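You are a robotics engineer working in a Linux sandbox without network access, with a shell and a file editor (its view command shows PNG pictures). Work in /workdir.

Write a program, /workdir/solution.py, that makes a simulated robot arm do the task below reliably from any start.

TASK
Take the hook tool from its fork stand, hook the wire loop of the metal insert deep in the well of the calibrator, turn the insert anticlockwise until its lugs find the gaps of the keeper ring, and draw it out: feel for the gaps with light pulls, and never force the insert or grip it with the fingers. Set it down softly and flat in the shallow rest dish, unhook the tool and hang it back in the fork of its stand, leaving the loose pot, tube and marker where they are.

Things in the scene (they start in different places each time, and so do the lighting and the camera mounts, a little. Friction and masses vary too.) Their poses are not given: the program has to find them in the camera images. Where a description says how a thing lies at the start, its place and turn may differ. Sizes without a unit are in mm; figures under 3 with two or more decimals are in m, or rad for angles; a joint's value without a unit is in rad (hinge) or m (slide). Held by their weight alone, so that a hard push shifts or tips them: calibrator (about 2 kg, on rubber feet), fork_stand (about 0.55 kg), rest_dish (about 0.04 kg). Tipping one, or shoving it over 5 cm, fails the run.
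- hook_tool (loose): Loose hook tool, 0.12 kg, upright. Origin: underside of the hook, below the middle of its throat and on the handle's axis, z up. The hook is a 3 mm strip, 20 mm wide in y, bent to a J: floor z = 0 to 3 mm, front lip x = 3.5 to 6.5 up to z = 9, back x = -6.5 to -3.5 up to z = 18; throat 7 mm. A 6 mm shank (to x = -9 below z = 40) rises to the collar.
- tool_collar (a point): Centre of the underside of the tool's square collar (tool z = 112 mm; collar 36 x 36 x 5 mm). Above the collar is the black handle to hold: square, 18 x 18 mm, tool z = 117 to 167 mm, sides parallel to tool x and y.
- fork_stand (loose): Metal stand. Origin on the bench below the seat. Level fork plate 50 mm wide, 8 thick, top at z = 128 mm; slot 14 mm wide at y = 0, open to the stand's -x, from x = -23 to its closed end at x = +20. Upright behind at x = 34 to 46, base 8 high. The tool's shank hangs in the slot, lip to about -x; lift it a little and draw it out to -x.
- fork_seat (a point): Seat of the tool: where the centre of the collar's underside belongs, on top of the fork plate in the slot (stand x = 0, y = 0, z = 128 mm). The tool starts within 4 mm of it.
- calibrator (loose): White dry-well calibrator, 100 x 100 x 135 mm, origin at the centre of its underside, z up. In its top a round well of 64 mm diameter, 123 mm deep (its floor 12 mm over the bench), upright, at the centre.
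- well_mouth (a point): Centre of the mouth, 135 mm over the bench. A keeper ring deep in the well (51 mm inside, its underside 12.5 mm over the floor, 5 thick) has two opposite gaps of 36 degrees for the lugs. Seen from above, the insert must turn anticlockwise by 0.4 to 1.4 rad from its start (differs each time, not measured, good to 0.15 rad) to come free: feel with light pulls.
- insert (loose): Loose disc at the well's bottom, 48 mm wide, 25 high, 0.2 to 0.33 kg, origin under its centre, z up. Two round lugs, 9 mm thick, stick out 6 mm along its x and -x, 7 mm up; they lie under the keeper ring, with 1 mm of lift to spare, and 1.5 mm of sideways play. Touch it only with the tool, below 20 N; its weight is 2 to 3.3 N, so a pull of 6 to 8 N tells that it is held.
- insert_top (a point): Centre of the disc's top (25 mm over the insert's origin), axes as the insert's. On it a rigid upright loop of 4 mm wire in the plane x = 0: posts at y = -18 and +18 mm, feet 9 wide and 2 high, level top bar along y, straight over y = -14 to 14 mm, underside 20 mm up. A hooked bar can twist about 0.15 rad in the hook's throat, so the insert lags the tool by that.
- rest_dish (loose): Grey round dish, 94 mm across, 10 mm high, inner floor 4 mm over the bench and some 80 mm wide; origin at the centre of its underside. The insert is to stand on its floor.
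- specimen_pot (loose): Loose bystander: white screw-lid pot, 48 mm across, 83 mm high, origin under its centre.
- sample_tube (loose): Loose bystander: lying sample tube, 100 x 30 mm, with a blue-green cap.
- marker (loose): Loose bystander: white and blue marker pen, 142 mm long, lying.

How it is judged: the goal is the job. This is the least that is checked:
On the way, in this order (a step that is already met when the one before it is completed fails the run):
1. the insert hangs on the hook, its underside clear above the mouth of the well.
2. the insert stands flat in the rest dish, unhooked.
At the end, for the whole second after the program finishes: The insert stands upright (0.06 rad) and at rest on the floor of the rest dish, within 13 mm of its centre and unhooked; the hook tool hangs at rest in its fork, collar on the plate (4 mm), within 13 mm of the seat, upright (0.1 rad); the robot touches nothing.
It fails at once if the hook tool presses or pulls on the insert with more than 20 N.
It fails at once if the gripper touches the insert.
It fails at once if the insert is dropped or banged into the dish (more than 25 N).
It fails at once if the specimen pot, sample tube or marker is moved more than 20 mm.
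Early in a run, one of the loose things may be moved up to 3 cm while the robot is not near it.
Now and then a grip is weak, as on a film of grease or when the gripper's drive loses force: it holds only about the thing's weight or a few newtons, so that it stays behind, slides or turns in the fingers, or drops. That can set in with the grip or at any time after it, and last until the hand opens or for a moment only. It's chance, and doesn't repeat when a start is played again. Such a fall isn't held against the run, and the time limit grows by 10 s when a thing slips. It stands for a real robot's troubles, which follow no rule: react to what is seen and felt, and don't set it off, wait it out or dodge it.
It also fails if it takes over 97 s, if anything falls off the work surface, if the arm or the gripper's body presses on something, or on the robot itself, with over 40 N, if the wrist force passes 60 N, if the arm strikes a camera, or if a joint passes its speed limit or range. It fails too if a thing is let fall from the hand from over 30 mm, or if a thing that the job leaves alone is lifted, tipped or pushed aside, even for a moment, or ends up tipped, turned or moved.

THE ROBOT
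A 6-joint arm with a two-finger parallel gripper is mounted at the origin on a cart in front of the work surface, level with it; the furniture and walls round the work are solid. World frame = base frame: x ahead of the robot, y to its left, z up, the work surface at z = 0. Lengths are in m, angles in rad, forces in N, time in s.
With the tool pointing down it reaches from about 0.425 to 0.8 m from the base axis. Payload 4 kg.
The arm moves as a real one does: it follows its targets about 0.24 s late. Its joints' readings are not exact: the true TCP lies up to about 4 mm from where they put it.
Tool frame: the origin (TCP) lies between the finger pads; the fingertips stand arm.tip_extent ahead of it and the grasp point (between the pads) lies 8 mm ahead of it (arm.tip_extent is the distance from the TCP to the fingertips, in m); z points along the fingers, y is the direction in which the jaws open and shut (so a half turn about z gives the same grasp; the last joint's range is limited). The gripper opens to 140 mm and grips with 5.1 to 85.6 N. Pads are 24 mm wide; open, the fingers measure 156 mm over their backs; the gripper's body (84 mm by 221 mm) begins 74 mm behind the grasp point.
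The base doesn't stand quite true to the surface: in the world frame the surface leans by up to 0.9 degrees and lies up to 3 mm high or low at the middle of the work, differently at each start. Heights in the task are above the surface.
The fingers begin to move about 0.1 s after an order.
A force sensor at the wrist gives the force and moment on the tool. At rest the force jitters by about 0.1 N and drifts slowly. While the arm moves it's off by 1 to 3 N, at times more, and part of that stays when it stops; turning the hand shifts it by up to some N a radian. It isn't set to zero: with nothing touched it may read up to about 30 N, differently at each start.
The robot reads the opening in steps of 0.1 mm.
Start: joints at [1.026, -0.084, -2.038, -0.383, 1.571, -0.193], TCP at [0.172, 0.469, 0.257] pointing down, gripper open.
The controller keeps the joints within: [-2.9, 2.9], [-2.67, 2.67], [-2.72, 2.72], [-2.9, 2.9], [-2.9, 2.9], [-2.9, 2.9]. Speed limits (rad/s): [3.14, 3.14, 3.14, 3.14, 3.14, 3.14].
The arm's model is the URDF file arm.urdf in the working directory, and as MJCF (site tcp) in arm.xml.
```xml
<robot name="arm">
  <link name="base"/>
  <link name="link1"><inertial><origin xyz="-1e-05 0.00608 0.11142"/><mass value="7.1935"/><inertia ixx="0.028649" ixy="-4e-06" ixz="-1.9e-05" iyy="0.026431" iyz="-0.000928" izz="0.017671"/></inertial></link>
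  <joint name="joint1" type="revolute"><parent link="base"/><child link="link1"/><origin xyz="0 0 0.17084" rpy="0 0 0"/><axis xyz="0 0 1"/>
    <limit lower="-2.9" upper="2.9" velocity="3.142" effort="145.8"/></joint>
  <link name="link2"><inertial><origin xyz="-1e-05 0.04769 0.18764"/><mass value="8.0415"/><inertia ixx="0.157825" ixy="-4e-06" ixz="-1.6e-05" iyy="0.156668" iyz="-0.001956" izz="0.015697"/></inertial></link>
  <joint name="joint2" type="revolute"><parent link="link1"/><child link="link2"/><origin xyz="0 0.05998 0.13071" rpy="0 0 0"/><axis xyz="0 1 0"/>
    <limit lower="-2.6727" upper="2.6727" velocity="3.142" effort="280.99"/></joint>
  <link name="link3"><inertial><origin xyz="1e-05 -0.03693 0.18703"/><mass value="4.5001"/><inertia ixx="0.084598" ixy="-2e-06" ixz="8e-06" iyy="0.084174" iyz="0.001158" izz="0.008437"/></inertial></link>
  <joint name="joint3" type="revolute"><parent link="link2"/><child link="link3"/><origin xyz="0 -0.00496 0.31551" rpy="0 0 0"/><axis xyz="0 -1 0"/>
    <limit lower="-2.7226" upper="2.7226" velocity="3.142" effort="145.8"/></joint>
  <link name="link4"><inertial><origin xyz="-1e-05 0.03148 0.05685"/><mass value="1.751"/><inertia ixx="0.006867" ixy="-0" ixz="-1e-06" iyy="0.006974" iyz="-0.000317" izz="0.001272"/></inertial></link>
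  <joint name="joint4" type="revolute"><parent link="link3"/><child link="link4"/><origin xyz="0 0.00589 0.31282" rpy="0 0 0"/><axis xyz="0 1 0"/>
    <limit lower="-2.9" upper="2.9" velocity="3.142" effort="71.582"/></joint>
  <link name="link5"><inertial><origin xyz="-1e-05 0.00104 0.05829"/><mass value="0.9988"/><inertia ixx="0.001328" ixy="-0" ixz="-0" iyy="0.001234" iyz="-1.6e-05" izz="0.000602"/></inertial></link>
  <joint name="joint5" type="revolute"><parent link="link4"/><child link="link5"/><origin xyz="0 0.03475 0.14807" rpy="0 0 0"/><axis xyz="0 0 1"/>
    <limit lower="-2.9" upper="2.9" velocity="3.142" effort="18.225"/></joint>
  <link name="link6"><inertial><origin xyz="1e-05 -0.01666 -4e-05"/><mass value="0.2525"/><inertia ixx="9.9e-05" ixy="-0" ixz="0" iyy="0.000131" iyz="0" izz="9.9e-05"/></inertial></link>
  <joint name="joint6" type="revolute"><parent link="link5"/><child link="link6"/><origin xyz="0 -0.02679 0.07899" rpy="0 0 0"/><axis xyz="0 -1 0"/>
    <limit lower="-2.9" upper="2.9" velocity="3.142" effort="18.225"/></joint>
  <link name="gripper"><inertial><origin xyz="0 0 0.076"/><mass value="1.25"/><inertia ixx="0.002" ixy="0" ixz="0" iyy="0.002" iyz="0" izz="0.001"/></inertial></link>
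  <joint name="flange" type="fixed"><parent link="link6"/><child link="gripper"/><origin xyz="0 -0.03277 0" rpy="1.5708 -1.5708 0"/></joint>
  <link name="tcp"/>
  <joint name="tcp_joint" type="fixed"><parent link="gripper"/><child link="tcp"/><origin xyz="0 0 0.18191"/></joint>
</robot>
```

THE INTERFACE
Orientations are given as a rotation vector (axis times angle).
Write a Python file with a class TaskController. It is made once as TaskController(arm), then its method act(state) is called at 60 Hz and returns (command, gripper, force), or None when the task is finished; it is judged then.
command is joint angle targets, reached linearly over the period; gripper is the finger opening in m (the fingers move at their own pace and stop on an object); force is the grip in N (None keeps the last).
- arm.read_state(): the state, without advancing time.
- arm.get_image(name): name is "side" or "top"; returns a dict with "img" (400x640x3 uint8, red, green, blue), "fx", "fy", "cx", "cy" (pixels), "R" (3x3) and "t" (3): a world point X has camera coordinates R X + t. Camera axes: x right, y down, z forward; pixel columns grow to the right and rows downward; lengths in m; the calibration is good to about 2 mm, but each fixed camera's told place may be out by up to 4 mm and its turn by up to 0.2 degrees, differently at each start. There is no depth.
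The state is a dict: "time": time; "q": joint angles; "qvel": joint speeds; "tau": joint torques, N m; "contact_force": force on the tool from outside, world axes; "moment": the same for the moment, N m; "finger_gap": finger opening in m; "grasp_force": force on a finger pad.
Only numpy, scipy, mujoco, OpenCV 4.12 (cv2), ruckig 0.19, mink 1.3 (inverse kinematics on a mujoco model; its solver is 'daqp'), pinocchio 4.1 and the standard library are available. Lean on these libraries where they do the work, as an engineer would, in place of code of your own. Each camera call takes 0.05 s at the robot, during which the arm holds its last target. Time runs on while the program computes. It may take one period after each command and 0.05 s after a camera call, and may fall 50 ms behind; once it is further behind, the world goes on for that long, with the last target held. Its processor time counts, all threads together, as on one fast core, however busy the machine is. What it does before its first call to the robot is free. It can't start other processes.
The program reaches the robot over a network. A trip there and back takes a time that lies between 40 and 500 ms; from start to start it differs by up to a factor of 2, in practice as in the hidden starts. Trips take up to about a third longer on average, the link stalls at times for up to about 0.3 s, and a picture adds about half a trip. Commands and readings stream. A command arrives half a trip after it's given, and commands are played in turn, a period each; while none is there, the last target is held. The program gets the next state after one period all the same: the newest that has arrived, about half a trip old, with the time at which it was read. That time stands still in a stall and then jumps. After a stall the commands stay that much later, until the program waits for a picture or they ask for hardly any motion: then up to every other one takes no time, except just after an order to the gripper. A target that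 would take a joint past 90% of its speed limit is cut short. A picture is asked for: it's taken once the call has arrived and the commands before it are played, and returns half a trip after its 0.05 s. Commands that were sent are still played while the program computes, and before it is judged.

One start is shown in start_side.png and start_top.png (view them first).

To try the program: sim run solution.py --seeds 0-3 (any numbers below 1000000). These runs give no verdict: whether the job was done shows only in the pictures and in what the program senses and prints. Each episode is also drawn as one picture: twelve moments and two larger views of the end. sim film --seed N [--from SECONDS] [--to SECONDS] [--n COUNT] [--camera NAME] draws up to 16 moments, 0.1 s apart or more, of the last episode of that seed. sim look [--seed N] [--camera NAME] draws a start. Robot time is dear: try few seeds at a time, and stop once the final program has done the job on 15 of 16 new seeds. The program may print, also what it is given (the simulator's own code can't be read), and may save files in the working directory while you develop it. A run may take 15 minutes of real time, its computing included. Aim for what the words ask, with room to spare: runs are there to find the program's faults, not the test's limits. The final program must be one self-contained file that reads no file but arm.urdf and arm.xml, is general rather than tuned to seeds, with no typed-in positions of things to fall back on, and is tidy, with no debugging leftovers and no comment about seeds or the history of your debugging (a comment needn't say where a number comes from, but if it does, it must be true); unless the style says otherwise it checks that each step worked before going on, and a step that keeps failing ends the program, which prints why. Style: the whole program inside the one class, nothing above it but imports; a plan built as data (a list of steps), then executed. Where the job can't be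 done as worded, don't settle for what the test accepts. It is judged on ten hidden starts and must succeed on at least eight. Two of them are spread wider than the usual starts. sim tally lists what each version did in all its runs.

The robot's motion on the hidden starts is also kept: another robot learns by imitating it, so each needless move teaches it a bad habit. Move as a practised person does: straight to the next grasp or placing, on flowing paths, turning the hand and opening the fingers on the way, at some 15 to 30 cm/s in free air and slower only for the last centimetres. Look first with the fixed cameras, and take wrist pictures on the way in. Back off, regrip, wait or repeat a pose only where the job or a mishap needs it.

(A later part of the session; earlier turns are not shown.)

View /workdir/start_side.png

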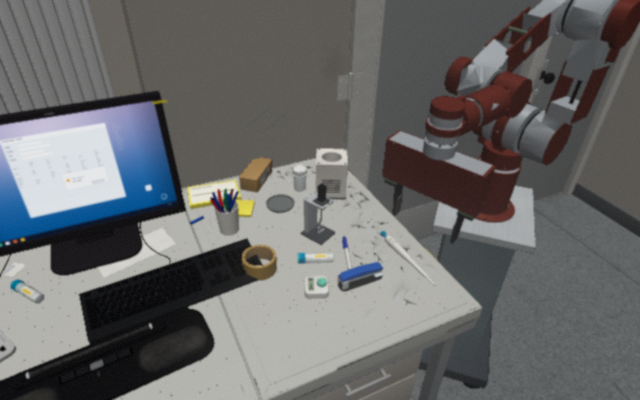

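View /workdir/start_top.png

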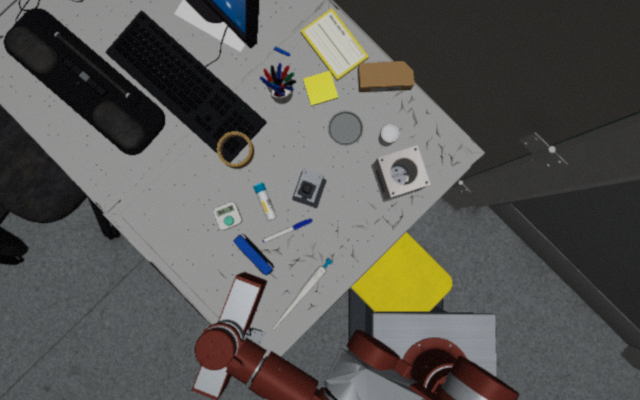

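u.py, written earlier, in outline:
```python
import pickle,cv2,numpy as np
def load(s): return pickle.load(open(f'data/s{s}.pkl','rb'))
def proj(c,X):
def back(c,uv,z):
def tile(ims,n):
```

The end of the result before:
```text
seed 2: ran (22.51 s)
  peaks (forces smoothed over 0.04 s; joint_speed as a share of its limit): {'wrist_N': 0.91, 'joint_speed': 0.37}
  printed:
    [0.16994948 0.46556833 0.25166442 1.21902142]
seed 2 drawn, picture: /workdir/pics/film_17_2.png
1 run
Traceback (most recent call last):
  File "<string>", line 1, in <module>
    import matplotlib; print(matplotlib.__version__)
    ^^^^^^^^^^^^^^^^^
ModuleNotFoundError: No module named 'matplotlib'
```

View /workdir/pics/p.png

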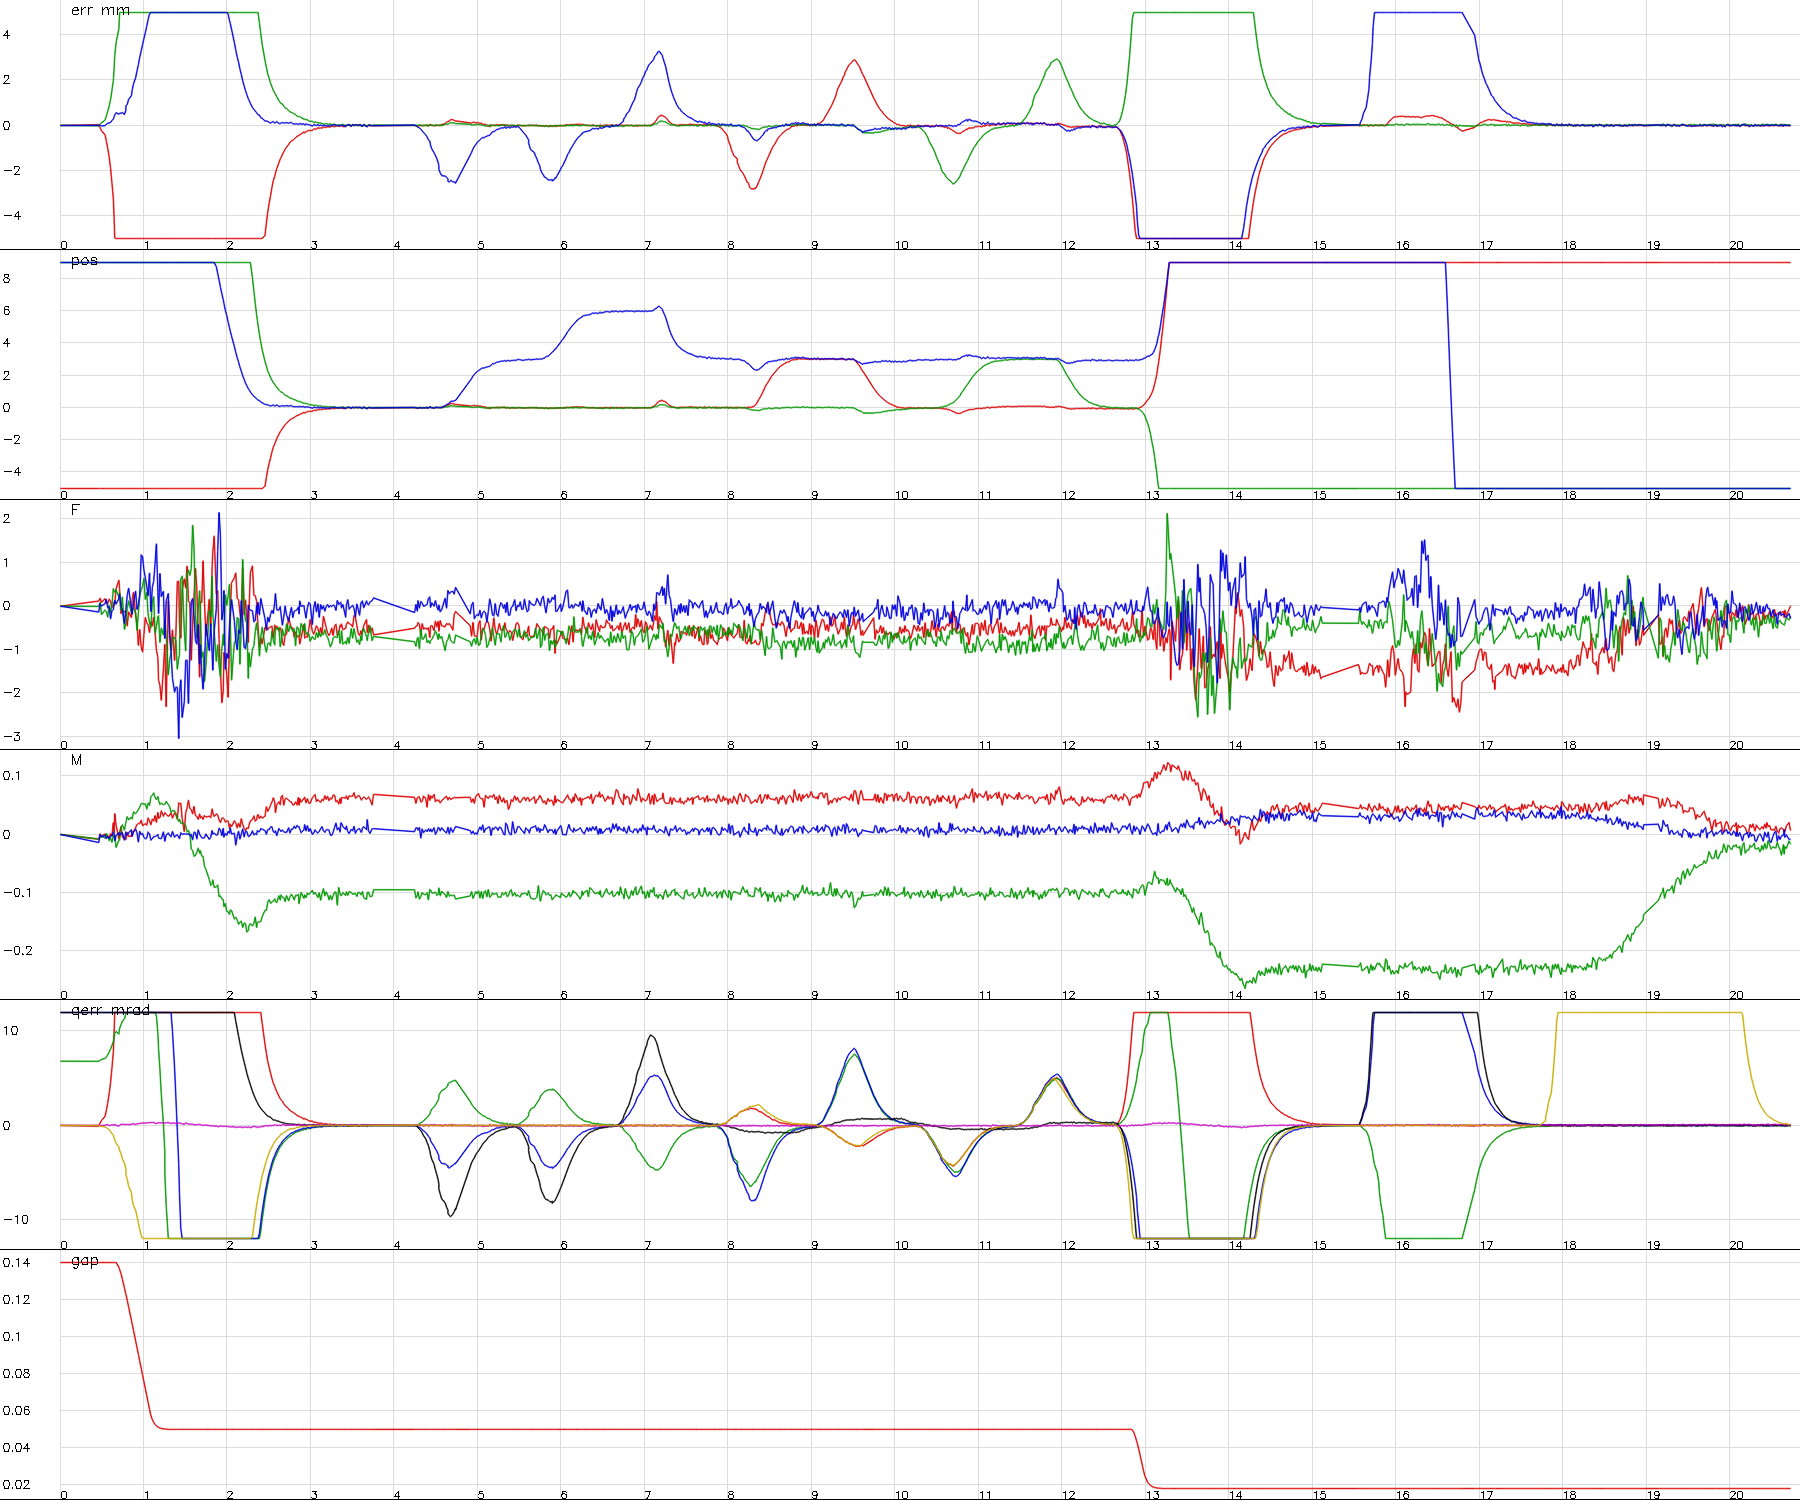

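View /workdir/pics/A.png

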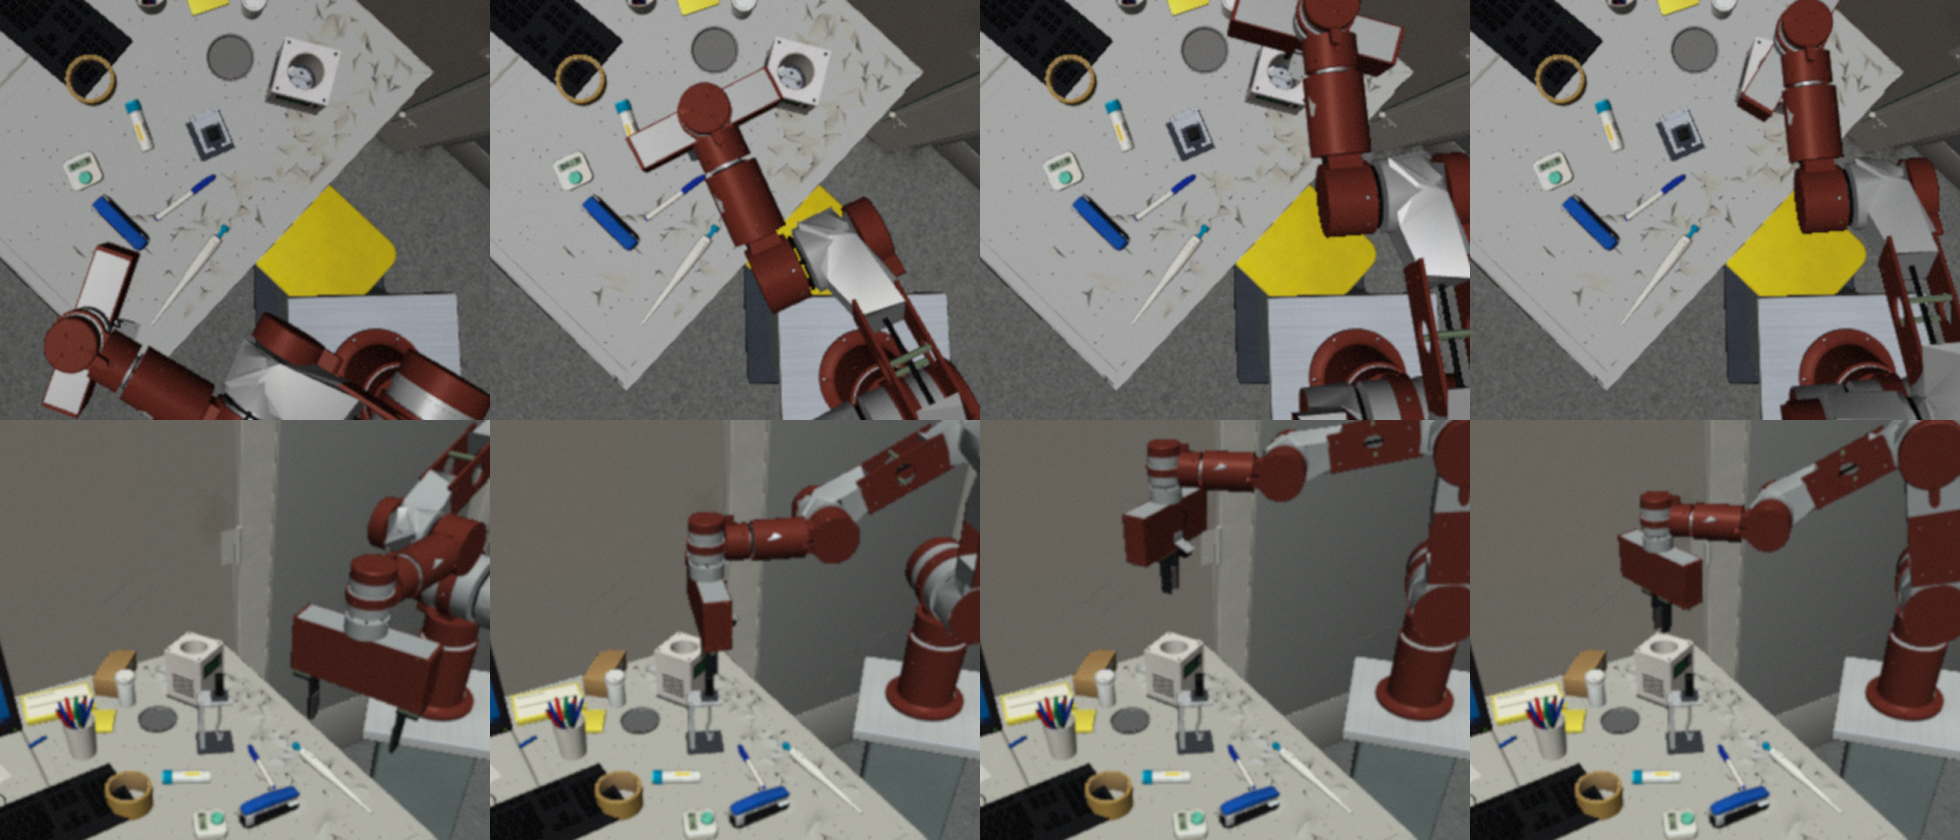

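```bash
cd /workdir; cat >> u.py <<'E'
def rect(c,o,ex,ey,half,n=600,grid=.01):
    g=np.linspace(-half,half,n);X=np.asarray(o)+g[None,:,None]*np.asarray(ex)-g[:,None,None]*np.asarray(ey)
    uv=proj(c,X).astype(np.float32);im=cv2.remap(np.ascontiguousarray(c['img'][...,::-1]),uv,None,cv2.INTER_CUBIC)
    im=np.clip(im*1.4,0,255).astype(np.uint8);k=int(half/grid)
    for i in range(-k,k+1):
        for j in range(-k,k+1):
            cv2.circle(im,(int((i*grid/half+1)*n/2),int((j*grid/half+1)*n/2)),2 if i%5==0 and j%5==0 else 1,(0,255,0),-1)
    return im
E
python3 - <<'E'
from u import *
L,P=pickle.load(open('data/e1.pkl','rb'));A=[]
ax=lambda a:(np.array([np.cos(a),np.sin(a),0]),np.array([-np.sin(a),np.cos(a),0]))
for i in (1,2):
    p=P[i]['p'];A.append(rect(P[i]['top'],p[:3]+[0,0,.155],*ax(p[3]),.125))
p=P[1]['p'];A.append(rect(P[1]['side'],p[:3]+[0,0,.155],*ax(p[3]),.125))
p=P[0]['p'];ex,ey=ax(p[3]);A.append(rect(P[0]['side'],p[:3]+[0,0,.1]+ex*.025,ey,[0,0,1],.15))
for i in (1,2):
  p=P[i]['p'];A.append(rect(P[i]['side'],p[:3]+[0,0,.1],[-1,0,0],[0,0,1],.15))
d=load(4);H=back(d['top'][0],han[4],.183)
for z in (.008,.128):A.append(rect(d['top'][0],[*H[:2],z],*ax(.42),.07))
d=load(5);H=back(d['top'][0],cal[5],.135);A.append(rect(d['top'][0],H,*ax(-.1),.07))
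cv2.imwrite('pics/A.png',tile(A,3))
E
```

View /workdir/pics/A.png

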